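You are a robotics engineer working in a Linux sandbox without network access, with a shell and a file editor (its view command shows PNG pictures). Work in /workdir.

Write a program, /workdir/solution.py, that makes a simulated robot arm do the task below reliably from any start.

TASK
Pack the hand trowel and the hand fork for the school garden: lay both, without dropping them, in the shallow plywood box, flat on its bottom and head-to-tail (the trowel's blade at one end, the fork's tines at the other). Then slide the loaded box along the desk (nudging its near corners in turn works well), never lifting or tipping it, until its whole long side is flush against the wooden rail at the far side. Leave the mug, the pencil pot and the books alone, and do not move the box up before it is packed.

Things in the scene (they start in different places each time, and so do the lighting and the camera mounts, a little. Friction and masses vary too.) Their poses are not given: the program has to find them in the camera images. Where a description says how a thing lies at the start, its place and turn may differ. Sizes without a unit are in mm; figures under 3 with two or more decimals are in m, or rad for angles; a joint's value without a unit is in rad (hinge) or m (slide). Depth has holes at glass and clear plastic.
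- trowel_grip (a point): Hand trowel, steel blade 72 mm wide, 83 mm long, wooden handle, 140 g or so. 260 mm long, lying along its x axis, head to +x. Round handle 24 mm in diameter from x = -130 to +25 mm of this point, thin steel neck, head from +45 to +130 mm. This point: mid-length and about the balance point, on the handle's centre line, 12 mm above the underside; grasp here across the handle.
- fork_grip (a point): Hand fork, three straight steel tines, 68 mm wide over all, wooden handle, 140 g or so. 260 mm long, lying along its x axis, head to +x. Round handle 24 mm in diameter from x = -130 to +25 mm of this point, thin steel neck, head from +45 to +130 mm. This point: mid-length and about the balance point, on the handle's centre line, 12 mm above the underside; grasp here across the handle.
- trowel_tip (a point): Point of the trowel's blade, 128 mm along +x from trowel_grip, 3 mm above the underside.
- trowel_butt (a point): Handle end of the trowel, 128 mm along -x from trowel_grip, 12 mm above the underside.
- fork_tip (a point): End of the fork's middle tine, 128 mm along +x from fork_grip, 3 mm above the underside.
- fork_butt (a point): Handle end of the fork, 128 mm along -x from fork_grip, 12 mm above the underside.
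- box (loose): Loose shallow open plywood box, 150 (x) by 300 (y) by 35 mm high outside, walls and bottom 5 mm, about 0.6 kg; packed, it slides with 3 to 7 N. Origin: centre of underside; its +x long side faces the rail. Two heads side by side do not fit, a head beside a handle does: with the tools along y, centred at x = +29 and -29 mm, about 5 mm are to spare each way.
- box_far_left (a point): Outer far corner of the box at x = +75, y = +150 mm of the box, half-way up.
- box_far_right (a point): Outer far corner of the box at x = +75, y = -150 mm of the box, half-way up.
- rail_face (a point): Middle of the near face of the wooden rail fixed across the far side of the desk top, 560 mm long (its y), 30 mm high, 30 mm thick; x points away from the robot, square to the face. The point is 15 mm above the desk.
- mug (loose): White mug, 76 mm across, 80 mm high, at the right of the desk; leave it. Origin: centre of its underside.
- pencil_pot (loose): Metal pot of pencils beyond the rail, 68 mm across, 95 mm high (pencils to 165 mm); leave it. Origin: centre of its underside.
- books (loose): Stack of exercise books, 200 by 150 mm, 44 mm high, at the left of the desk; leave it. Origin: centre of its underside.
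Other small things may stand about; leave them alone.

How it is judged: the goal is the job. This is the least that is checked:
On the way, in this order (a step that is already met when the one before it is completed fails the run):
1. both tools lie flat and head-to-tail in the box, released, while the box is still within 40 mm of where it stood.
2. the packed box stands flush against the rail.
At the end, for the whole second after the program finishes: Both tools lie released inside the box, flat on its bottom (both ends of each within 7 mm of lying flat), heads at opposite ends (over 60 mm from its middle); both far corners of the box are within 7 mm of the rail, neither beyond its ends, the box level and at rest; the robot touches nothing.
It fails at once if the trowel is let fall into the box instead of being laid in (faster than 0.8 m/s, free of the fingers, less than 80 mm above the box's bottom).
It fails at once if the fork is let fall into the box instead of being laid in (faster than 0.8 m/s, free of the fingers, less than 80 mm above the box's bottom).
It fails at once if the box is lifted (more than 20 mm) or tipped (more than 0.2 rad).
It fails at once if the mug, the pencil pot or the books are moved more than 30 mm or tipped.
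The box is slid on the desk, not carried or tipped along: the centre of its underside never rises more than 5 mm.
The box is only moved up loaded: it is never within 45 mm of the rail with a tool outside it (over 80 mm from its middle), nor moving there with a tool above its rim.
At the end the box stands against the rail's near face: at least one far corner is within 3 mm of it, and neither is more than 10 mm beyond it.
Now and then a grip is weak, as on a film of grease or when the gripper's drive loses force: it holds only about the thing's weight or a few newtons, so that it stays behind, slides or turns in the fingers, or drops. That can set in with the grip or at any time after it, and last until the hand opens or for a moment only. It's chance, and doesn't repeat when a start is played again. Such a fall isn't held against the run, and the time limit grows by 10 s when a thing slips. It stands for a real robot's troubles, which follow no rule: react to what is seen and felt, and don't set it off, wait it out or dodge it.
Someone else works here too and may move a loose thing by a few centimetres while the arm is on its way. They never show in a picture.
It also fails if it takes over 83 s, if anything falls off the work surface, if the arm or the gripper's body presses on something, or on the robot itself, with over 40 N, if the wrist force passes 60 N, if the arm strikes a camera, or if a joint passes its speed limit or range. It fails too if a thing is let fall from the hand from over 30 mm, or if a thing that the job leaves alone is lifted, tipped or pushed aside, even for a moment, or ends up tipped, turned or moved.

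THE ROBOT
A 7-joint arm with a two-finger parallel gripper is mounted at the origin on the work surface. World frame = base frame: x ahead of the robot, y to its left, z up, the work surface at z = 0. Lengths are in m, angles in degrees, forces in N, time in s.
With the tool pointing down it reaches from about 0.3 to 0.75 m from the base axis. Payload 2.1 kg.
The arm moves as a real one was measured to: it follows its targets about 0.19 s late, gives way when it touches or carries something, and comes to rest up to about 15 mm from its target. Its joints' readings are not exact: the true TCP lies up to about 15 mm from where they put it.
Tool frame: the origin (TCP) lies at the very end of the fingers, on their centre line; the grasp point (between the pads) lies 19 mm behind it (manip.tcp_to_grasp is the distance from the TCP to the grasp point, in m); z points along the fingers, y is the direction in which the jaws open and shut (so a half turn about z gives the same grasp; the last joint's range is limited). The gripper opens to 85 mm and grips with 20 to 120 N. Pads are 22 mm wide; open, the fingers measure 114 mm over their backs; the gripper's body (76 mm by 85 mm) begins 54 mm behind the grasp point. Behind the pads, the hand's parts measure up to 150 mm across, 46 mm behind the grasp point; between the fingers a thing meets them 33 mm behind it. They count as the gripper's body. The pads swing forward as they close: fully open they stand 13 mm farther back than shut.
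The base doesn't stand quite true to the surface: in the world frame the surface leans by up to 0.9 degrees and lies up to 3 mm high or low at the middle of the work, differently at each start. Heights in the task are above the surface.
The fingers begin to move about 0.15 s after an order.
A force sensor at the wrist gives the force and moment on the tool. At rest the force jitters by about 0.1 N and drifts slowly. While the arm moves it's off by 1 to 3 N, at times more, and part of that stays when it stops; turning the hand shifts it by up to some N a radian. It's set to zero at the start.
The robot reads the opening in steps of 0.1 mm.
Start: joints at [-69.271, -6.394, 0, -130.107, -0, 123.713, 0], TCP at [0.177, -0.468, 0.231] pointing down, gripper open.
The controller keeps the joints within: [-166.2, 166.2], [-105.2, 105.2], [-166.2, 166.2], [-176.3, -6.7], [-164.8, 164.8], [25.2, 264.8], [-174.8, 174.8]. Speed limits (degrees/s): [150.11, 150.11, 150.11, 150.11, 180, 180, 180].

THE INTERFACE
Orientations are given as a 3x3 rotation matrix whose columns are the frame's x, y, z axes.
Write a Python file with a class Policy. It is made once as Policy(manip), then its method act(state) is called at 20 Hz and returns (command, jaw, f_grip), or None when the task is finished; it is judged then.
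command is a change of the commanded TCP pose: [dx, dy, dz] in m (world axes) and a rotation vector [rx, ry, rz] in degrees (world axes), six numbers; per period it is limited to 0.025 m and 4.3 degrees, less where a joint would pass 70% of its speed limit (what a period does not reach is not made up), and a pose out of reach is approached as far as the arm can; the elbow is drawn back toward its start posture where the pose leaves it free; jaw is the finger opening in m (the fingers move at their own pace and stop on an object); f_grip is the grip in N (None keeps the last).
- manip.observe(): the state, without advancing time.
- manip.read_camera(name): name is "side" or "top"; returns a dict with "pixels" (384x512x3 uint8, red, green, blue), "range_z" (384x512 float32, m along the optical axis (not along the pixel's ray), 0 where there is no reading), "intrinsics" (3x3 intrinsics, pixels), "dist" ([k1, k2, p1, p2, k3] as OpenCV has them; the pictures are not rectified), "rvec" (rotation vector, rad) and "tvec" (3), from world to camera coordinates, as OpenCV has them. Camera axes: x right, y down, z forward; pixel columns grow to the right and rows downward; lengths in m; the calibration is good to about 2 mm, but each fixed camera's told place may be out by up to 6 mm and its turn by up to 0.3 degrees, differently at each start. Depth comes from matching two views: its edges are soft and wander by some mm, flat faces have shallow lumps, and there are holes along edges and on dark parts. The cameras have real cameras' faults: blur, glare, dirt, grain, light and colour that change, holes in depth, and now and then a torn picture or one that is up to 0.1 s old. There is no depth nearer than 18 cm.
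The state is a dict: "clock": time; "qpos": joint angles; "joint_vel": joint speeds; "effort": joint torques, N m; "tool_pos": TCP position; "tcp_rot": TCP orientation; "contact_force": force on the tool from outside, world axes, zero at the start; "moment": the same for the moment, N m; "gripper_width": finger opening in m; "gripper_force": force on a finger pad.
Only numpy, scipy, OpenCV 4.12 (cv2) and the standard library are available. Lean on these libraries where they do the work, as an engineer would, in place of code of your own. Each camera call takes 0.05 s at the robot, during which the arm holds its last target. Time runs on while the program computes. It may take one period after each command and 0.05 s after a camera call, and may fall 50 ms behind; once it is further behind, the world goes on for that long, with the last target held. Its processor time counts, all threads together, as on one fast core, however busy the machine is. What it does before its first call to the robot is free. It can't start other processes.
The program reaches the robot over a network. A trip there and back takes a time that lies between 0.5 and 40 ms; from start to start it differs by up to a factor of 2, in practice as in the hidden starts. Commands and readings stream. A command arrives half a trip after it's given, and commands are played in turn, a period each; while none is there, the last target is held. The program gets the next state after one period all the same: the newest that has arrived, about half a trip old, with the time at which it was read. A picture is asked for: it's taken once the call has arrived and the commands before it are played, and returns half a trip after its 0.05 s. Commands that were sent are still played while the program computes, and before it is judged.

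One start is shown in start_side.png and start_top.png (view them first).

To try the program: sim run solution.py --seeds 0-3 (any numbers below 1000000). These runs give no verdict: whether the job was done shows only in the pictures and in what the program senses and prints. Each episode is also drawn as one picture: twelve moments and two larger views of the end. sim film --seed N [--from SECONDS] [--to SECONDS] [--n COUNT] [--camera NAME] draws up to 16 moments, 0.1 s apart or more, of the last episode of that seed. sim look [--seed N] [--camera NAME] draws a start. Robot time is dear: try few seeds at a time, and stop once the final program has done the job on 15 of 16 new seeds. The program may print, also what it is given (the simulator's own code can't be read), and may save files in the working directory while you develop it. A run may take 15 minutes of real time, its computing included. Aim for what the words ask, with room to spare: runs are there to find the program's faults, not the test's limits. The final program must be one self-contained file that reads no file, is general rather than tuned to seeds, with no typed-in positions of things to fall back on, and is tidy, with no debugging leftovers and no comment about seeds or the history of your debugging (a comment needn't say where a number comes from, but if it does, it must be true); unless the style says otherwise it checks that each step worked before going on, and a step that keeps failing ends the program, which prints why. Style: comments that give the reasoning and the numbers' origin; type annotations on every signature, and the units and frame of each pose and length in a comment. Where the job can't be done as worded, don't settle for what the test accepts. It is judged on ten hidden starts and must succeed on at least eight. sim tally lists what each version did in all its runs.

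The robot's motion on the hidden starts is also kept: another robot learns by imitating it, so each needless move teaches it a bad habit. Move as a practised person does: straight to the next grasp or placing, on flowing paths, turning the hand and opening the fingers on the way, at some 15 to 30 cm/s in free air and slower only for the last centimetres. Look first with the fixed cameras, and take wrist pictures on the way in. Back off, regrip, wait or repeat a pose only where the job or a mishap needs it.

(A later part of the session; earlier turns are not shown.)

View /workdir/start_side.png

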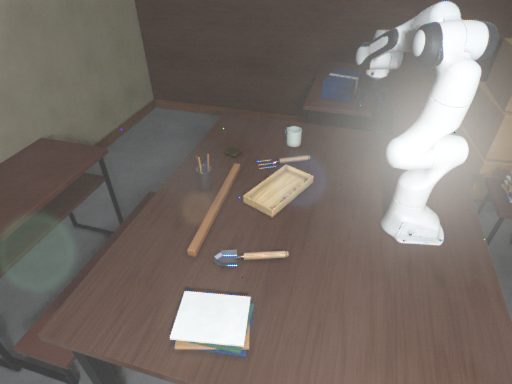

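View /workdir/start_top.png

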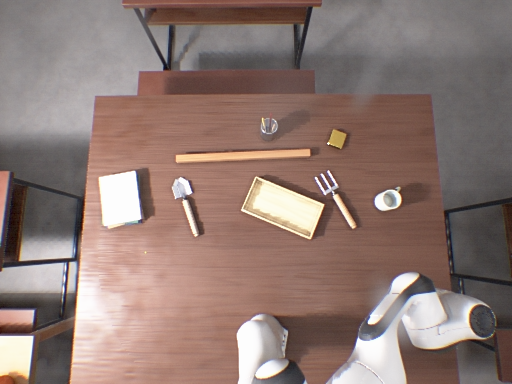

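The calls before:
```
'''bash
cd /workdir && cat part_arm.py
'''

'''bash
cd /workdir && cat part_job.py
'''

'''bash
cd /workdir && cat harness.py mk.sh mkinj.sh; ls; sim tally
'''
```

```text


# =============================== Moving ===============================

PERIOD = 0.05
SPEED = 0.20            # m/s, mean over a stroke in free air; its peak is 1.57 times that
TURN_RATE = 0.90        # rad/s, likewise; the peak stays under the limit of 4.3 degrees a period
CREEP = 0.020           # m/s, while feeling for a surface
X, Y, Z, YAW = range(4)
ACROSS = [X, Y, YAW]    # the part of a hand pose that is a pose


def pointing_down(yaw: float) -> Array:
    """Tool orientation (desk frame) with the fingers straight down, at a yaw (rad)."""
    return Rotation.from_euler("xz", (np.pi, yaw)).as_matrix()


# The arm's links as modified Denavit-Hartenberg rows (m, m, degrees), those of a Franka arm.
LINKS = ((0, 0.333, 0), (0, 0, -90), (0, 0.316, 90), (0.0825, 0, 90), (-0.0825, 0.384, -90),
         (0, 0, 90), (0.088, 0, 90))
FLANGE, TCP = 0.107, 0.2804  # m along the last joint's axis
# The arm as springs, dampers and masses, fitted to its logged motion to about 1 mm.
STIFFNESS = np.diag([27.4, 35.8, 42.8, 28.3, 14.5, 42.8, 5.8])  # N m / rad
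DAMPING = np.diag([6.0, 9.1, 5.4, 7.7, 2.0, 5.9, 0.84])         # N m s / rad
ROTORS = np.diag([0.32, 0.26, 0.69, 0.14, 0.08, 0.13, 0.02])    # kg m^2
FRICTION = np.array([0.68, 1.40, 0.40, 1.29, 0.26, 0.64, 0.11])  # N m
FLANGE_SPRING, FLANGE_DAMPER = 602.0, 72.0                      # N / m, N s / m
ELBOW_MASS, WRIST_MASS, HAND_MASS = 7.2, 1.7, 5.3               # kg
SAG = 1.9                                                       # N, weight it doesn't make up for
DELAY = 0.16                                                    # s, from command to response


def arm_model(joints: Array) -> tuple[Array, Array, Array, Array]:
    """At joint angles (rad): the TCP's Jacobian (world axes) and the arm's stiffness, damping
    and inertia in joint space."""
    rot, place, axes, origins = np.eye(3), np.zeros(3), [], []
    for (length, rise, twist), angle in zip(LINKS, joints):
        step = Rotation.from_euler("XZ", (np.radians(twist), angle)).as_matrix()
        place = place + rot @ ((length, 0, 0) + rise * step[:, 2])
        rot = rot @ step
        axes.append(rot[:, 2])
        origins.append(place)
    axes, origins = np.array(axes), np.array(origins)

    def rates(point: Array, count: int) -> Array:
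        """Velocity of a point per unit speed of each of the first count joints."""
        return np.cross(axes, point - origins).T * (np.arange(7) < count)

    elbow, wrist = rates(origins[3], 3), rates(origins[5], 5)
    flange = rates(place + FLANGE * axes[6], 7)
    return (np.vstack([rates(place + TCP * axes[6], 7), axes.T]),
            STIFFNESS + FLANGE_SPRING * flange.T @ flange,
            DAMPING + FLANGE_DAMPER * flange.T @ flange,
            ROTORS + ELBOW_MASS * elbow.T @ elbow + WRIST_MASS * wrist.T @ wrist
            + HAND_MASS * flange.T @ flange)


class Arm:
    """Turns hand poses into commands.

    A path is a sum of overlapping strokes, each easing in and out, so that lift, carry and
    descent blend into an arc and a correction can be added at any time.  Left to itself the soft
    arm strays 5 to 10 mm from such a path, so the commands lead it by a model and trim the rest.
    """

    def __init__(self, state: dict[str, Any], level: Array) -> None:
        self.level = level                    # rotation from world to desk frame
        self.offset = np.zeros(3)             # m, true minus reported TCP, desk frame
        self.doubt = np.eye(3) * 0.008 ** 2   # m^2, its covariance: arm and camera errors together
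        self.force = np.zeros(3)
        self.sense(state)
        self.goal = self.reported.copy()      # hand pose as reported, where the strokes end
        self.strokes: list[list[Any]] = []    # [change of hand pose, seconds done, seconds in all]
        self.target, self.rate = self.goal.copy(), np.zeros(4)  # the smoothed path and its speed
        self.drag = np.zeros(7)               # -1 to 1: which way each joint's friction acts
        self.error = np.zeros(6)
        self.past = [np.r_[state["clock"], self.goal]]  # recent rows of time, target
        self.sent = (np.array(state["tool_pos"]), Rotation.from_matrix(state["tcp_rot"]))
        self.trim = np.zeros(6)               # m and rad (rotation vector), desk axes
        self.servo = np.ones(6)               # 1 on the axes that are trimmed, 0 where it yields
        self.jaw = float(state["gripper_width"])  # m, the opening that is asked for

    def sense(self, state: dict[str, Any]) -> None:
        """Take in a new state; positions and forces are kept in the desk frame."""
        self.clock, self.width = state["clock"], state["gripper_width"]
        self.joints = np.radians(state["qpos"])
        self.rot = self.level @ state["tcp_rot"]
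        before, self.force = self.force, self.level @ state["contact_force"]
        # The force (N) that has lasted two readings: every touch shows as a spike in one.
        self.load = min(np.linalg.norm(before), np.linalg.norm(self.force))
        place = self.level @ (state["tool_pos"] - AREA_MIDDLE) + AREA_MIDDLE
        # Joint 7 stays within half a turn of zero, so count the yaw from the arm's bearing.
        bearing = self.joints[0] + self.joints[2] - self.joints[6]
        yaw = bearing + wrap(np.arctan2(self.rot[1, 0], self.rot[0, 0]) - bearing)
        self.reported = np.r_[place, yaw]

    @property
    def pose(self) -> Array:
        """Best estimate of the true hand pose."""
        return self.reported + np.r_[self.offset, 0]

    def learn(self, axes: Array, error: Any, noise: Any) -> None:
        """Kalman update of the offset: along each row of axes (desk frame) the TCP was found
        error (m) beyond its estimate, give or take noise (m)."""
        gain = self.doubt @ axes.T @ np.linalg.inv(
            axes @ self.doubt @ axes.T + np.diag(np.square(noise)))
        self.offset = self.offset + gain @ error
        self.doubt = self.doubt - gain @ axes @ self.doubt

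    def stroke(self, axes: Any, target: Any, seconds: float = 0.0, delay: float = 0.0) -> float:
        """Head for true values (m, rad) of some axes of the hand pose, after a delay (s), taking
        at least seconds and more if the distance needs it.  Returns when (s) it will end."""
        change = np.zeros(4)
        change[axes] = target - (self.goal + np.r_[self.offset, 0])[axes]
        distance = np.linalg.norm(change[:3])
        seconds = max(seconds, distance / SPEED, abs(change[YAW]) / TURN_RATE,
                      2.2 * np.sqrt(distance), PERIOD)  # the root caps acceleration at 1 m/s^2
        self.goal = self.goal + change
        self.strokes.append([change, -delay, seconds])
        # The offset comes from joint errors, so it changes a little as the arm moves.
        self.doubt = self.doubt + np.diag(np.square(distance * np.array([0.01, 0.01, 0.005])))
        return delay + seconds

    def halt(self, axes: Any) -> None:
        """Stay where the hand now is on some axes."""
        for change, _, _ in self.strokes:
            change[axes] = 0
        self.goal[axes] = self.target[axes] = self.reported[axes]
        self.rate[axes] = 0
        for row in self.past:
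            row[1:][axes] = self.reported[axes]

    def coast(self) -> None:
        """Drop the strokes and come smoothly to rest."""
        self.strokes = []
        self.goal = self.target + 0.15 * self.rate
        self.servo[:] = 1

    def command(self) -> Array:
        """Advance the path by one period; returns the step (m and degrees, world axes)."""
        path = self.goal.copy()
        for stroke in self.strokes:
            stroke[1] += PERIOD
            path -= stroke[0] * (1 + np.cos(np.pi * np.clip(stroke[1] / stroke[2], 0, 1))) / 2
        self.strokes = [stroke for stroke in self.strokes if stroke[1] < stroke[2]]
        # A well-damped filter at 10 rad/s rounds off the strokes' steps in acceleration.
        accel = (100 * (path - self.target) - 18 * self.rate) / (1 + 9 * PERIOD)
        self.rate = self.rate + accel * PERIOD
        self.target = self.target + self.rate * PERIOD

        # Lead the target by as much as the springs must stretch to drive this motion.  Only half
        # the friction is made up for, since too much of it makes the arm hunt.
        jacobian, stiffness, damping, inertia = arm_model(self.joints)
        to_joints = np.linalg.pinv(jacobian)[:, [0, 1, 2, 5]]
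        speeds = to_joints @ self.rate
        self.drag = np.clip(self.drag + speeds * PERIOD / 0.003, -1, 1)
        torque = (inertia @ to_joints @ accel + damping @ speeds + SAG * jacobian[Z]
                  + 0.5 * FRICTION * self.drag)
        lead = jacobian @ np.linalg.solve(stiffness, torque)

        # A PID trim takes out the rest, comparing with the target as it was a delay ago.  Its
        # gains were tuned on the fitted model; at twice these the arm rings.
        self.past = self.past[-6:] + [np.r_[self.clock, self.target]]
        times, *tracks = np.transpose(self.past)
        due = np.array([np.interp(self.clock - DELAY, times, track) for track in tracks])
        twist = Rotation.from_matrix(pointing_down(due[YAW]) @ self.rot.T).as_rotvec()
        limit = np.repeat((0.005, 0.02), 3)  # m, rad: the size of the friction's dead band
        error = np.clip(np.r_[due[:3] - self.reported[:3], twist], -limit, limit) * self.servo
        self.trim = np.clip(self.trim + np.repeat((2.0, 1.0), 3) * error * PERIOD,
                            -4 * limit, 4 * limit)
        shift = lead + self.trim
        shift[:3] += (0.55 * error + 0.06 * (error - self.error) / PERIOD)[:3]
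        self.error = error

        place = self.level.T @ (self.target[:3] + shift[:3] - AREA_MIDDLE) + AREA_MIDDLE
        rot = Rotation.from_matrix(self.level.T @ Rotation.from_rotvec(shift[3:]).as_matrix()
                                   @ pointing_down(self.target[YAW]))
        step, spin = place - self.sent[0], (rot * self.sent[1].inv()).as_rotvec(degrees=True)
        step *= 0.024 / max(np.linalg.norm(step), 0.024)  # just inside the limits per period
        spin *= 4.25 / max(np.linalg.norm(spin), 4.25)
        self.sent = (self.sent[0] + step, Rotation.from_rotvec(spin, degrees=True) * self.sent[1])
        return np.r_[step, spin]
```

```text
# =============================== The job ===============================

GRIP = 60.0          # N, enough for the pads to square a handle and to steer the loaded box
TOUCH = 2.5          # N, above the force reading's error in slow motion
PRESS = 8.0          # N on one end of a held tool, which pivots it between the pads
CARRY = 0.090        # m, TCP height under way: twice the books', so a sagging tool clears too
HOVER = 0.052        # m, TCP height after the last look: the rim plus the arm's 15 mm error
DRIFT = 0.010        # m, sunk during that look, too slowly for an old picture to matter
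LANE = 0.030         # m, the first tool's distance from the box's centre line
WALL_LANE = BOX_HALF[0] - PLY - HEAD_HALF  # m, the lane in which a head touches the wall
MOVED = 0.008        # m; a fit further than this from the last means that the thing was moved
SHOVE = 0.056        # m, how far around its last place a moved thing is looked for
SETTLE = 0.3         # s, the arm's lag behind a stroke, smoothing included
RETRIES = 5
LAST_START = 66.0    # s; a retry that begins later would not fit in the 83 s

Steps = Generator[None, None, Any]  # a script that yields once per period


class Slip(Mishap):
    """The tool has left the fingers."""


class Policy:
    """Runs the job as one script that yields once per control period."""

    def __init__(self, manip: Any) -> None:
        self.manip = manip
        self.script = self.job()
        self.arm: Optional[Arm] = None
        self.cameras: dict[str, Camera] = {}
        self.rail = self.box = np.zeros(3)  # poses, desk frame; filled in by the first look
        self.tools: list[Tool] = []
        self.unchecked: list[Tool] = []     # laid in the box by feel, not yet seen lying there

    def act(self, state: dict[str, Any]) -> Optional[tuple[Array, float, float]]:
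        """One period: the TCP step (m, degrees; world axes), opening (m) and grip (N)."""
        if self.arm is not None:
            self.arm.sense(state)
        try:
            next(self.script)
        except StopIteration:
            return None
        except Mishap as mishap:
            print(f"Giving up: {mishap}.")
            return None
        return self.arm.command(), self.arm.jaw, GRIP

    def job(self) -> Steps:
        """Do whatever is still to be done; after a mishap, look afresh and carry on from there."""
        self.insist(self.set_up)
        for attempt in range(RETRIES + 1):
            try:
                while (task := self.next_task()) is not None:
                    yield from self.pack(*task)
                yield from self.slide()
                print("Done: both tools are packed and the box stands against the rail.")
                return
            except Mishap as mishap:
                print(f"At {self.arm.clock:.1f} s: {mishap}.")
                yield from self.let_go()
                if attempt == RETRIES or self.arm.clock > LAST_START:
                    raise Mishap(f"after {attempt} retries, {mishap}") from None
            yield from self.step_aside()
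            self.insist(self.survey)

    # ---- Looking ----

    @staticmethod
    def insist(look: Callable[[], None]) -> None:
        """Repeat a look that fails, since a picture is torn now and then."""
        for last in (False, False, True):
            try:
                return look()
            except Mishap:
                if last:
                    raise

    def set_up(self) -> None:
        """Find everything from above, and bring the top camera into line with the side camera."""
        shots = {name: self.manip.read_camera(name) for name in ("top", "side")}
        self.cameras = {name: Camera(shot) for name, shot in shots.items()}
        top, side = (View(self.cameras[name], shot) for name, shot in shots.items())
        self.rail = find_rail(top)
        above = find_box(top, self.rail)
        # The cameras disagree by up to 25 mm, but by too little in yaw for the box to measure.
        beside = fit_box(side, self.rail, above, 0.032, 0.02)
        if beside.match < GOOD_MATCH:
            raise Mishap("the side camera does not show the box")
        shift = np.r_[beside.pose[:2] - above[:2], 0]
        top.camera.place += shift
        self.rail, self.box = self.rail + shift, beside.pose
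        self.tools = find_tools(top, side, self.rail, self.box)
        self.arm = Arm(self.manip.observe(),
                       levelling(top.camera.desk_normal + side.camera.desk_normal))

    def survey(self) -> None:
        """Find the box and both tools afresh; the arm must be out of the top camera's way."""
        top, side = self.look("top"), self.look("side")
        self.box = find_box(top, self.rail)
        self.tools = find_tools(top, side, self.rail, self.box)
        self.unchecked = []

    def look(self, name: str) -> View:
        """Take a picture, and set the arm's reported pose to the one it had at that moment."""
        arm = self.arm
        then, before = arm.clock, arm.reported
        shot = self.manip.read_camera(name)
        arm.sense(self.manip.observe())
        late = min(1.0, PERIOD / max(arm.clock - then, 1e-3))  # it returns a period after exposure
        arm.reported = arm.reported + late * (before - arm.reported)
        return View(self.cameras[name], shot)

    def sight_hand(self, view: View) -> bool:
        """Correct the arm's offset from where a picture shows the gripper; False if it doesn't."""
        arm = self.arm
        pose = arm.pose
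        lean = pointing_down(0) @ pointing_down(pose[YAW]).T @ arm.rot @ pointing_down(0)
        shape = [part @ lean.T + (0, 0, pose[Z]) for part in hand_shape(arm.width)]
        reach = float(np.clip(5 * np.sqrt(arm.doubt[Y, Y]), 0.016, 0.040))
        fit = view.fit(view.gripper(), shape, pose[ACROSS], reach, 0.0,
                       view.cover([WRIST + pose[:3]]))
        print('  hand', np.round((fit.pose[:2] - pose[:2]) * 1e3, 1), 'match %.2f' % fit.match, end=' ')
        if fit.match < GOOD_MATCH:
            return False
        # The outline fixes the hand across the line of sight; only depth tells along it.
        shift = np.r_[fit.pose[:2] - pose[:2], 0]
        sight = pose[:3] + (0, 0, 0.07) - view.camera.place
        sideways = np.cross(sight, (0, 0, 1))
        axes = np.array([sideways, np.cross(sight, sideways), sight])
        axes /= np.linalg.norm(axes, axis=1, keepdims=True)
        farther = view.range_error([to_desk(fit.pose, part) for part in shape])
        arm.learn(axes, axes @ shift + (0, 0, farther or 0.0),
                  (0.001, 0.0025, 1.0 if farther is None else 0.005))
        print('range', farther and round(farther * 1e3, 1), 'offset', np.round(arm.offset * 1e3, 1))
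        return True

    def track_box(self, view: View, seen: float = 0.3) -> Optional[float]:
        """Refit the box if a share seen of it shows.  Returns how far (m) it had moved, or None."""
        fit = fit_box(view, self.rail, self.box, SHOVE, 0.25)
        print('  box', np.round(relative(self.box, fit.pose) * (1e3, 1e3, 57.3), 1), '%.2f %.2f' % (fit.match, fit.seen))
        if fit.match < GOOD_MATCH or fit.seen < seen:
            return None
        moved = apart(self.box, fit.pose)
        self.move_box(fit.pose)
        return moved

    def move_box(self, pose: Array) -> None:
        """Note the box's new pose (desk frame); its contents go with it."""
        for tool in self.tools:
            if tool.near(self.box):
                tool.pose = compose(pose, relative(self.box, tool.pose))
        self.box = pose

    def track_tool(self, view: View, tool: Tool) -> Optional[float]:
        """Check from the side that a tool is still in its place, and follow it if it is not.
        Returns how far (m) it had moved, or None if it is lost."""
        if tool.near(self.box) or not tool.flat():
            return self.track_box(view)  # a wide search for a handle among the box's edges strays
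        self.track_box(view, 0.7)  # it may have been moved into the fingers' way
        here = fit_handle(view, self.box, tool, 0.0, 0.0)
        fit = fit_handle(view, self.box, tool, SHOVE, 0.4)
        print('  tool', np.round(relative(tool.pose, fit.pose) * (1e3, 1e3, 57.3), 1), '%.2f %.2f here %.2f %.2f' % (fit.match, fit.seen, here.match, here.seen))
        # A half-hidden handle fits loosely, so it is only believed if it has clearly moved.
        if fit.match > 0.8 and fit.seen > (0.35 if fit.match > here.match + 0.1 else 0.7):
            moved, tool.pose = np.linalg.norm(fit.pose[:2] - tool.pose[:2]), fit.pose
            return moved
        return 0.0 if here.match > GOOD_MATCH or here.seen < 0.3 else None

    def check_packed(self, view: View) -> None:
        """Confirm, as far as a picture shows them, that the tools lie where they were laid."""
        for tool in list(self.unchecked):
            fit = match_tool(view, tool, 0.009, 0.03)
            print('  packed', np.round(relative(self.box, tool.pose) * (1e3, 1e3, 57.3), 1), np.round(relative(self.box, fit.pose) * (1e3, 1e3, 57.3), 1), '%.2f %.2f' % (fit.match, fit.seen))
            if fit.seen > 0 and fit.match < 0.35:  # a tool gives about 1, bare plywood under 0.3
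                raise Mishap("a tool is not where it was laid")
            if fit.seen > 0:
                self.unchecked.remove(tool)

    # ---- Planning ----

    def inside(self, tool: Tool) -> bool:
        """Whether a tool lies flat on the box's bottom, lengthwise."""
        ends = to_desk(tool.pose, dots((HANDLE_SPAN[0], HEAD_SPAN[1]), [0]))
        lengthwise = abs(np.sin(tool.pose[2] - self.box[2])) > 0.9
        # The slack is the error of a fit along the tool; an end on the rim would not be flat.
        return tool.flat() and lengthwise and wall_distance(self.box, ends).max() < 0.006

    def next_task(self) -> Optional[tuple[Tool, Array]]:
        """The tool to move next and its place (a pose in the box's frame); None once packed."""
        def heading(tool: Tool) -> float:
            return float(np.sign(relative(self.box, tool.pose)[2]))

        def quarter(sign: float, tool: Tool) -> float:
            return abs(wrap(self.box[2] + sign * np.pi / 2 - tool.pose[2]))

        # A tool that lies across the box is in the way, so it goes first; else the nearer one.
        a, b = sorted(self.tools, key=lambda tool: (
            self.inside(tool), not tool.near(self.box), -tool.lift,
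            np.linalg.norm(tool.pose[:2] - self.arm.pose[:2])))
        if not self.inside(b):
            sign = min((1, -1), key=lambda s: quarter(s, a) + quarter(-s, b) - 0.2 * s)
            return a, np.array([LANE, 0, sign * np.pi / 2])
        if self.inside(a) and heading(a) != heading(b):
            return None

        # b is in.  a goes midway between the wall and the lane where head would meet handle.
        lanes = to_own(self.box, to_desk(b.pose, dots((HANDLE_SPAN[0], 0.105), [0])))[:, 0]
        side = 1.0 if lanes.mean() >= 0 else -1.0
        nearest = HEAD_HALF + HANDLE_RADIUS - (side * lanes).min()
        if WALL_LANE - nearest < 0.006 and not a.near(self.box):
            return b, np.array([side * LANE, 0, heading(b) * np.pi / 2])  # b leaves no room
        lane = min((WALL_LANE + nearest) / 2, LANE)
        return a, np.array([-side * lane, 0, -heading(b) * np.pi / 2])

    def choose_grip(self, tool: Tool) -> tuple[float, float]:
        """Where along a tool (m from its grip point) the fingers have room, and the opening (m)
        that puts each midway between the handle and the nearest obstacle."""
        other = next(each for each in self.tools if each is not tool)
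        spans = np.arange(HANDLE_RADIUS, 0.058, 0.002)

        def room(along: float) -> float:
            own = dots(along + np.array([-0.016, 0, 0.016]), np.r_[spans, -spans])
            points = to_desk(tool.pose, own)
            x, y = to_own(other.pose, points).T
            taken = (np.abs(x) < HEAD_SPAN[1]) & (
                np.abs(y) < np.where(x > HEAD_SPAN[0], HEAD_HALF, HANDLE_RADIUS))
            taken |= np.abs(wall_distance(self.box, points)) < PLY / 2
            taken |= (np.abs(to_own(self.rail, points)) < RAIL_HALF).all(1)
            return float(np.abs(own[taken, 1]).min(initial=spans[-1]))

        # The balance point is best; failing 36 mm of room there, try toward the butt.
        along = max((-0.003, -0.018, -0.033, -0.048, -0.063), key=lambda x: min(room(x), 0.036))
        return along, max(0.030, HANDLE_RADIUS + room(along) - FINGER)

    def choose_yaws(self, tool: Tool, place: Array) -> tuple[float, float]:
        """The hand's yaws (rad) for taking a tool and for laying it at a desk-frame pose, with
        the least turning that keeps joint 7 within 150 of its 175 degrees."""
        def reachable(yaw: float, pose: Array) -> bool:
            return abs(yaw - np.arctan2(pose[1], pose[0])) < np.radians(150)

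        options = []
        for halves, wholes in product(range(-2, 3), (-1, 0, 1)):
            take = wrap(tool.pose[2]) + halves * np.pi
            lay = take + wrap(place[2] - tool.pose[2]) + wholes * 2 * np.pi
            if reachable(take, tool.pose) and reachable(lay, place):
                options.append((abs(take - self.arm.pose[YAW]) + abs(lay - take), take, lay))
        return min(options)[1:]

    # ---- Moves ----

    def wait(self, seconds: float, holding: bool = False) -> Steps:
        """Let the strokes play for a time (s), watching for a knock or a lost tool."""
        for _ in range(round(seconds / PERIOD)):
            yield
            if self.arm.load > 28:  # the reading's bias reaches 12 N, the push on the rail 15
                raise Mishap("the hand ran into something")
            if holding and self.arm.width < 0.017:
                raise Slip("the tool slipped out of the fingers")

    def travel(self, pose: Array, raised: float = 0.0, jaw: Optional[float] = None) -> Steps:
        """Arc over to hover above a pose (desk frame), higher by raised (m).  With an opening
        (m) the fingers are set on the way; without, they are holding a tool."""
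        arm = self.arm
        far = np.linalg.norm(pose[:2] - arm.pose[:2]) > 0.12
        start = 0.0
        if arm.pose[Z] < HOVER + raised - 0.005:  # up past the rim before going across
            start = 0.3 if far else 0.4
            arm.stroke(Z, (CARRY if far else HOVER + DRIFT) + raised)
        end = arm.stroke(ACROSS, pose, 0.5, start)
        # From on high the descent starts a third of the way along, to pass over the mug.
        down = 0.7 * end if arm.pose[Z] > 2 * CARRY else min(0.8, end)
        end = max(end, arm.stroke(Z, HOVER + raised + DRIFT, down, end - down))
        arm.stroke(Z, HOVER + raised, 0.8, end - 0.15)  # keep sinking while the camera looks
        yield from self.wait(start + SETTLE, jaw is None)
        if jaw is not None:
            arm.jaw = jaw
        yield from self.wait(end - start, jaw is None)

    def align(self, track: Callable[[View], Optional[float]], target: Callable[[], Array],
              holding: bool = False) -> Steps:
        """Hovering, measure hand and thing in one side picture and steer to the target (a pose,
        desk frame).  A thing that has moved is looked at again.  Returns the last picture."""
        for _ in range(4):
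            view = self.look("side")
            moved = track(view) if self.sight_hand(view) else None
            end = self.arm.stroke(ACROSS, target(), 0.3)
            if moved is not None and moved < MOVED:
                yield from self.wait(end - 0.25, holding)
                return view
            yield from self.wait(PERIOD if moved is None else end + SETTLE, holding)
        raise Mishap("the side camera has lost the hand or its target")

    def lower(self, brisk_to: float, limit: float, holding: bool = False, force: float = TOUCH,
              rest: Optional[float] = None) -> Steps:
        """Descend briskly toward one TCP height (m), blending into a creep that lasts until the
        hand is stopped by force (N, above the reading at rest) or reaches the limit (m).
        Returns whether it was stopped."""
        arm = self.arm
        rest = arm.force[Z] if rest is None else rest
        brisk = arm.stroke(Z, min(brisk_to, arm.pose[Z]), 0.7 if brisk_to < arm.pose[Z] else 0)
        creep, stopped = 0.0, False
        while arm.pose[Z] > limit and not stopped:
            creep = min(CREEP, creep + CREEP * PERIOD / brisk)
            arm.goal[Z] -= creep * PERIOD
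            before = arm.reported[Z]
            yield from self.wait(PERIOD, holding)
            # The reading alone errs in motion, so a light touch must also have stalled the hand.
            stalled = before - arm.reported[Z] < 0.5 * CREEP * PERIOD
            stopped = arm.force[Z] - rest > (force if stalled else force + 5)
        arm.halt(Z)
        return stopped

    def let_go(self) -> Steps:
        """After a mishap: set down whatever is in the hand, release it and rise clear."""
        arm = self.arm
        arm.coast()
        if arm.load > 25:  # give way to what was hit
            arm.halt([X, Y, Z])
            arm.trim[:] = 0
            for _ in range(10):
                yield
        if arm.jaw == 0 and arm.width > 0.017 and arm.force[Z] < TOUCH:
            yield from self.wait(SETTLE)
            yield from self.lower(HOVER, -0.01, force=PRESS)
        if arm.jaw == 0:
            arm.jaw = arm.width + 0.014
            yield from self.wait(SETTLE)
        yield from self.wait(arm.stroke(Z, max(arm.pose[Z], CARRY)) - 0.1)

    def step_aside(self) -> Steps:
        """Swing the arm out of the top camera's view, toward the nearer side and above the mug."""
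        arm = self.arm
        bearing = np.radians(60) * (1 if arm.pose[Y] > 0.05 else -1)
        yaw = np.clip(arm.pose[YAW], bearing - 2.4, bearing + 2.4)
        arm.stroke(Z, 2 * CARRY)
        yield from self.wait(arm.stroke(ACROSS, np.r_[turn(bearing) @ (0.42, 0), yaw]) + 0.1)

    # ---- Steps ----

    def pack(self, tool: Tool, slot: Array) -> Steps:
        """Move a tool to a slot (a pose in the box's frame)."""
        for last in (False, False, True):
            take, lay = self.choose_yaws(tool, compose(self.box, slot))
            held = yield from self.pick(tool, take)
            try:
                return (yield from self.lay(tool, held, slot, lay))
            except Slip as slip:
                # A tool that stayed behind on the desk is still there: just take it again.
                away = np.linalg.norm(self.arm.pose[:2] - tool.pose[:2])
                if last or away > 0.03 or tool.lift > 0:
                    raise
                print(f"At {self.arm.clock:.1f} s: {slip}; taking it again.")
                self.arm.coast()
                self.arm.jaw = self.choose_grip(tool)[1]

    def pick(self, tool: Tool, yaw: float) -> Steps:
        """Grip a tool with the hand at about a yaw (rad).  Returns where the TCP is on it (m):
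        how far along from its grip point, and how high above its underside."""
        arm = self.arm

        def above() -> Array:
            along = self.choose_grip(tool)[0]
            return np.r_[to_desk(tool.pose, (along, 0)), yaw + wrap(tool.pose[2] - yaw, np.pi)]

        yield from self.travel(above(), 0.0 if tool.flat() else 0.025, self.choose_grip(tool)[1])
        yield from self.align(lambda view: self.track_tool(view, tool), above)
        along, arm.jaw = self.choose_grip(tool)
        under, swing = tool.lift + tool.slope * along, pad_swing(arm.jaw)

        # Under a flat tool the fingertips feel for the surface, which fixes the arm's height.
        margin = 0.010 + 2 * np.sqrt(arm.doubt[Z, Z])
        touched = yield from self.lower(under + margin - swing,
                                        under - 0.020 if tool.flat() else under + 0.003)
        short = arm.pose[Z] + swing - under
        print('  touch', touched, '%.1f' % (short * 1e3), 'at', np.round(to_own(tool.pose, arm.pose[:2]) * 1e3, 1), 'jaw', arm.jaw)
        if short > HANDLE_RADIUS:
            raise Mishap("a finger came down on something beside the handle")
        if touched:
            if tool.flat():
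                arm.learn(np.eye(3)[[Z]], [-short], [0.0007])
            arm.stroke(Z, arm.pose[Z] + swing + 0.002, 0.2)  # the pads swing down as they close
        arm.jaw = 0.0
        started = arm.clock
        if self.unchecked:  # the arm is off the box now, and the fingers take a while anyway
            yield from self.wait(0.15)
            view = self.look("top")
            if apart(self.box, fit_box(view, self.rail, self.box, SHOVE, 0.25).pose) < 2 * MOVED:
                self.check_packed(view)  # if the box has been moved, a later look does it
        yield from self.wait(started + 0.5 - arm.clock)
        print('  width', arm.width)
        if not 0.017 < arm.width < 0.028:  # the pads give by about 2 mm
            raise Mishap("the fingers did not close on a handle")
        return to_own(tool.pose, arm.pose[:2])[0], arm.pose[Z] - under

    def lay(self, tool: Tool, held: tuple[float, float], slot: Array, yaw: float) -> Steps:
        """Lay the held tool (see pick) in a slot (box frame), the hand at about a yaw (rad)."""
        arm = self.arm
        floor = PLY + max(held[1], 0.0)          # TCP height with the tool on the bottom
        droop = abs(tool.slope) * (HEAD_SPAN[1] + abs(held[0]))  # of a tool taken aslant
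        alone = not any(self.inside(other) for other in self.tools if other is not tool)

        def above(inward: float = 0.0) -> Array:
            pose = compose(self.box, slot - (np.sign(slot[0]) * inward, 0, 0))
            return np.r_[to_desk(pose, (held[0], 0)), yaw + wrap(pose[2] - yaw, np.pi)]

        # The first tool has the box to itself, so it passes the rim 6 mm further from the wall.
        yield from self.travel(above(0.006 * alone), droop + (0.0 if tool.flat() else 0.015))
        yield from self.align(self.track_box, lambda: above(0.006 * alone), True)
        arm.stroke(ACROSS, above(), 0.4, 0.4)
        rest = arm.force[Z]
        touched = yield from self.lower(floor + droop + 0.014, floor - 0.012, True)
        if touched and arm.pose[Z] > floor + 0.005:
            # One end is down first: press on, so that the tool pivots level.
            print('  early', (arm.pose[Z] - floor) * 1e3)
            touched = yield from self.lower(arm.pose[Z], floor - 0.012, True, PRESS, rest)
        short = arm.pose[Z] - floor
        print('  touch', touched, '%.1f' % (short * 1e3), 'at', np.round(relative(above(), arm.pose[ACROSS]) * (1e3, 1e3, 57.3), 1), slot)
        if not touched or short > 0.007:
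            raise Mishap("the tool did not come to lie on the box's bottom")
        if tool.flat():
            arm.learn(np.eye(3)[[Z]], [-short], [0.0015])
        tool.pose = compose(self.box, slot) + arm.pose[ACROSS] - above()
        tool.lift, tool.slope = PLY, 0.0
        self.unchecked.append(tool)
        arm.jaw = 0.036  # 6 mm off the handle on each side, and 7 mm short of the wall
        yield from self.wait(0.2)

    def slide(self) -> Steps:
        """Bring the box flush to the rail and see that it is; a second try needs no new survey."""
        for _ in range(2):
            yield from self.steer_box()
            if self.track_box(self.look("side")) is None:
                raise Mishap("the box is not to be seen at the rail")
            corners = to_own(self.rail, to_desk(self.box, dots([BOX_HALF[0]], both(BOX_HALF[1]))))
            gaps = -RAIL_HALF[0] - corners[:, 0]
            print('  final', np.round(gaps * 1e3, 1), np.round(corners[:, 1] * 1e3))
            # Touch has already found the rail.  The camera, good to 3 mm and 2 degrees with the
            # hand in the way, shows that the box has stayed there and within the rail's ends.
            if (gaps.mean() < 0.006 and gaps.max() < 0.010
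                    and np.abs(corners[:, 1]).max() < RAIL_HALF[1] - 0.010):
                return
        raise Mishap("the box does not stand flush against the rail")

    def steer_box(self) -> Steps:
        """Pinch the box's near wall and slide it to the rail in one stroke, bearing down on it.

        Unlike a push, a pinch can turn the box and shift it sideways on the way, which it needs
        when it starts askew or beyond the rail's end.
        """
        arm = self.arm
        quarter = np.copysign(np.pi / 2, arm.pose[YAW] - self.box[2])

        def wall(box: Array, back: float = 0.0) -> Array:
            """The hand's pose on the middle of the near wall, or back (m) short of it."""
            return compose(box, (PLY / 2 - BOX_HALF[0] - back, 0, quarter))

        # 2 mm back, the inner finger is midway between the wall and the near handle.
        yield from self.travel(wall(self.box, 0.002), jaw=0.022)
        self.check_packed((yield from self.align(self.track_box, lambda: wall(self.box, 0.002))))
        rest = arm.force.copy()
        end = arm.stroke(Z, 0.015, 0.7)  # 20 mm of wall between the pads, 10 mm above the bottom
        for _ in range(round((end + 0.1) / PERIOD)):
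            yield from self.wait(PERIOD)
            if arm.force[Z] - rest[Z] > 7:
                arm.halt(Z)
                raise Mishap("a finger came down on the wall or on a tool")
        arm.stroke(ACROSS, wall(self.box), 0.3)
        arm.jaw = 0.0
        yield from self.wait(0.4)
        print('  wall', arm.width, '%.1f' % (arm.pose[Z] * 1e3), np.round(arm.force - rest, 1))
        if not 0.0015 < arm.width < 0.009:
            raise Mishap("the fingers did not close on the box's wall")

        # Straight ahead if it can, but with both corners 35 mm within the rail's ends.
        span = RAIL_HALF[1] - BOX_HALF[1] - 0.035
        along = np.clip(to_own(self.rail, self.box[:2])[1], -span, span)
        flush = compose(self.rail, (-RAIL_HALF[0] - BOX_HALF[0], along, 0))
        ahead = turn(self.rail[2])[:, 0]
        # It is square and in line 15 mm short of the rail, and creeps from there.
        end = arm.stroke(ACROSS, wall(flush, 0.015), max(
            0.6, np.linalg.norm(flush[:2] - self.box[:2]) / 0.12, abs(flush[2] - self.box[2]) / 0.3))
        arm.servo[2:5] = 0  # the desk now sets the hand's height and lean
        gaps, log = [], []
        for elapsed in np.arange(0, end + 2.5, PERIOD):
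            if elapsed > end - 0.3:
                arm.goal[:2] += ahead * 1.5 * CREEP * PERIOD
            # Keep about 3 N on the box, so that it cannot be lifted; the arm gives 1.5 mm per N.
            arm.trim[Z] += 0.003 * PERIOD * np.clip(arm.force[Z] - rest[Z] - 3, -4, 4)
            yield from self.wait(PERIOD)
            gaps.append((wall(flush)[:2] - arm.pose[:2]) @ ahead)
            log.append((arm.force[Z] - rest[Z], arm.pose[Z] * 1e3))
            if gaps[-1] < 0.006:
                arm.servo[YAW + 2] = 0  # the rail squares the box
            # Home when a push well above the 7 N of sliding no longer moves it.
            push = (rest - arm.force)[:2] @ ahead
            if push > 12 and len(gaps) > 4 and gaps[-5] - gaps[-1] < 0.0007 and gaps[-1] < 0.010:
                break
        else:
            raise Mishap("the box did not come up against the rail")
        print('  home gap %.1f push %.1f yaw %.1f' % (gaps[-1] * 1e3, push, np.degrees(arm.pose[YAW] - wall(flush)[2])), 'fz,z', np.round(np.min(log, 0), 1), np.round(np.max(log, 0), 1))

        self.move_box(flush)

        # Take the push off first, so that the hand does not spring forward as it opens.
        arm.halt([X, Y, Z, YAW])
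        arm.trim[:3] = 0
        arm.jaw = 0.022
        yield from self.wait(0.25)
        arm.servo[:] = 1
        yield from self.wait(arm.stroke(Z, CARRY) + SETTLE)
```

```text


import pickle as _pk, glob as _gl, time as _tm
_Inner = Policy
class _M:
    def __init__(s, m): s.m=m; s.pics=[]; s.tcp_to_grasp=m.tcp_to_grasp; s.p=None
    def observe(s): return s.m.observe()
    def read_camera(s, n):
        f=s.m.read_camera(n); a=getattr(s.p,'arm',None)
        s.pics.append((n,f,s.m.observe(),None if a is None else dict(offset=a.offset.copy(),level=a.level,box=s.p.box.copy(),rail=s.p.rail.copy(),tools=[(t.pose.copy(),t.lift,t.slope) for t in s.p.tools],cam=(s.p.cameras[n].rot.copy(),s.p.cameras[n].place.copy())))); return f
class Policy:
    def __init__(s, m):
        s.m=_M(m); s.p=_Inner(s.m); s.m.p=s.p; s.log=[]
    def act(s, st):
        t=_tm.process_time()
        try: r=s.p.act(st)
        except Exception:
            import traceback; print(traceback.format_exc()); r=None
        a=getattr(s.p,'arm',None)
        if r is not None: r=inject(s,st,r)
        if a is not None: s.log.append(dict(st=st,r=r,target=a.past[-1][1:].copy(),rep=a.reported.copy(),off=a.offset.copy(),trim=a.trim.copy(),cpu=_tm.process_time()-t))
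        if r is None:
            n=len(_gl.glob('/workdir/data/run*.pkl')); print('saved run',n,'t %.1f'%st['clock'])
            _pk.dump((s.log,s.m.pics),open(f'/workdir/data/run{n}.pkl','wb'))
        return r
def inject(s,st,r): return r
cat part_see.py part_arm.py part_job.py harness.py > dev.py
# name, which carry, distance from the box at which to drop
cat dev.py > $1.py; cat >> $1.py <<F
_S=dict(n=0,was=False,t=None)
def inject(s,st,r):
    a=s.p.arm;hold=r[1]==0 and .017<st['gripper_width']<.03 and a.pose[2]>.04
    if hold and not _S['was']: _S['n']+=1
    _S['was']=hold
    if _S['t'] is None and hold and _S['n']==$2 and np.linalg.norm(a.pose[:2]-s.p.box[:2])<$3: _S['t']=st['clock'];print('INJECT',st['clock'])
    if _S['t'] is not None and st['clock']<_S['t']+.2: return r[0],.04,r[2]
    return r
F
a1.py
a2.py
a3.py
cap.py
data
dbg.py
dev.py
dyn.py
exp1.py
exp2.py
fit2.py
harness.py
id.py
injA.py
injB.py
kin.py
lib.py
mk.sh
mkinj.sh
part_act.py
part_arm.py
part_job.py
part_see.py
pics
show.py
start_side.png
start_top.png
t1.py
t10.py
t11.py
t12.py
t13.py
t14.py
t15.py
t16.py
t2.py
t3.py
t4.py
t5.py
t6.py
t7.py
t8.py
t9.py
tr.py
tune.py
tune2.py
tune3.py
v.py
v2.py
version 1, cap.py: 1 runs, on seeds 0; peak wrist force 0 N, highest fall 0 mm, largest shift of a thing to be left alone 0 mm
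version 2, cap.py: 7 runs, on seeds 1-7; peak wrist force 0 N, highest fall 0 mm, largest shift of a thing to be left alone 0 mm
version 3, exp1.py: 1 runs, on seeds 0; peak wrist force 22 N, highest fall 5 mm, largest shift of a thing to be left alone 0 mm
version 4, exp2.py: 1 runs, on seeds 3; peak wrist force 1 N, highest fall 0 mm, largest shift of a thing to be left alone 0 mm
version 5, dev.py: 1 runs, on seeds 0; peak wrist force 17 N, highest fall 0 mm, largest shift of a thing to be left alone 0 mm
version 6, dev.py: 3 runs, on seeds 1-3; peak wrist force 24 N, highest fall 0 mm, largest shift of a thing to be left alone 0 mm
version 7, dev.py: 4 runs, on seeds 4-7; peak wrist force 16 N, highest fall 0 mm, largest shift of a thing to be left alone 0 mm
version 8, injA.py: 2 runs, on seeds 8-9; peak wrist force 15 N, highest fall 41 mm, largest shift of a thing to be left alone 0 mm
version 9, injB.py: 2 runs, on seeds 10-11; peak wrist force 15 N, highest fall 29 mm, largest shift of a thing to be left alone 0 mm
version 10, injA.py: 2 runs, on seeds 11-12; peak wrist force 15 N, highest fall 37 mm, largest shift of a thing to be left alone 0 mm
version 11, injB.py: 2 runs, on seeds 13-14; peak wrist force 15 N, highest fall 41 mm, largest shift of a thing to be left alone 0 mm
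The program as it stands hasn't run.
```

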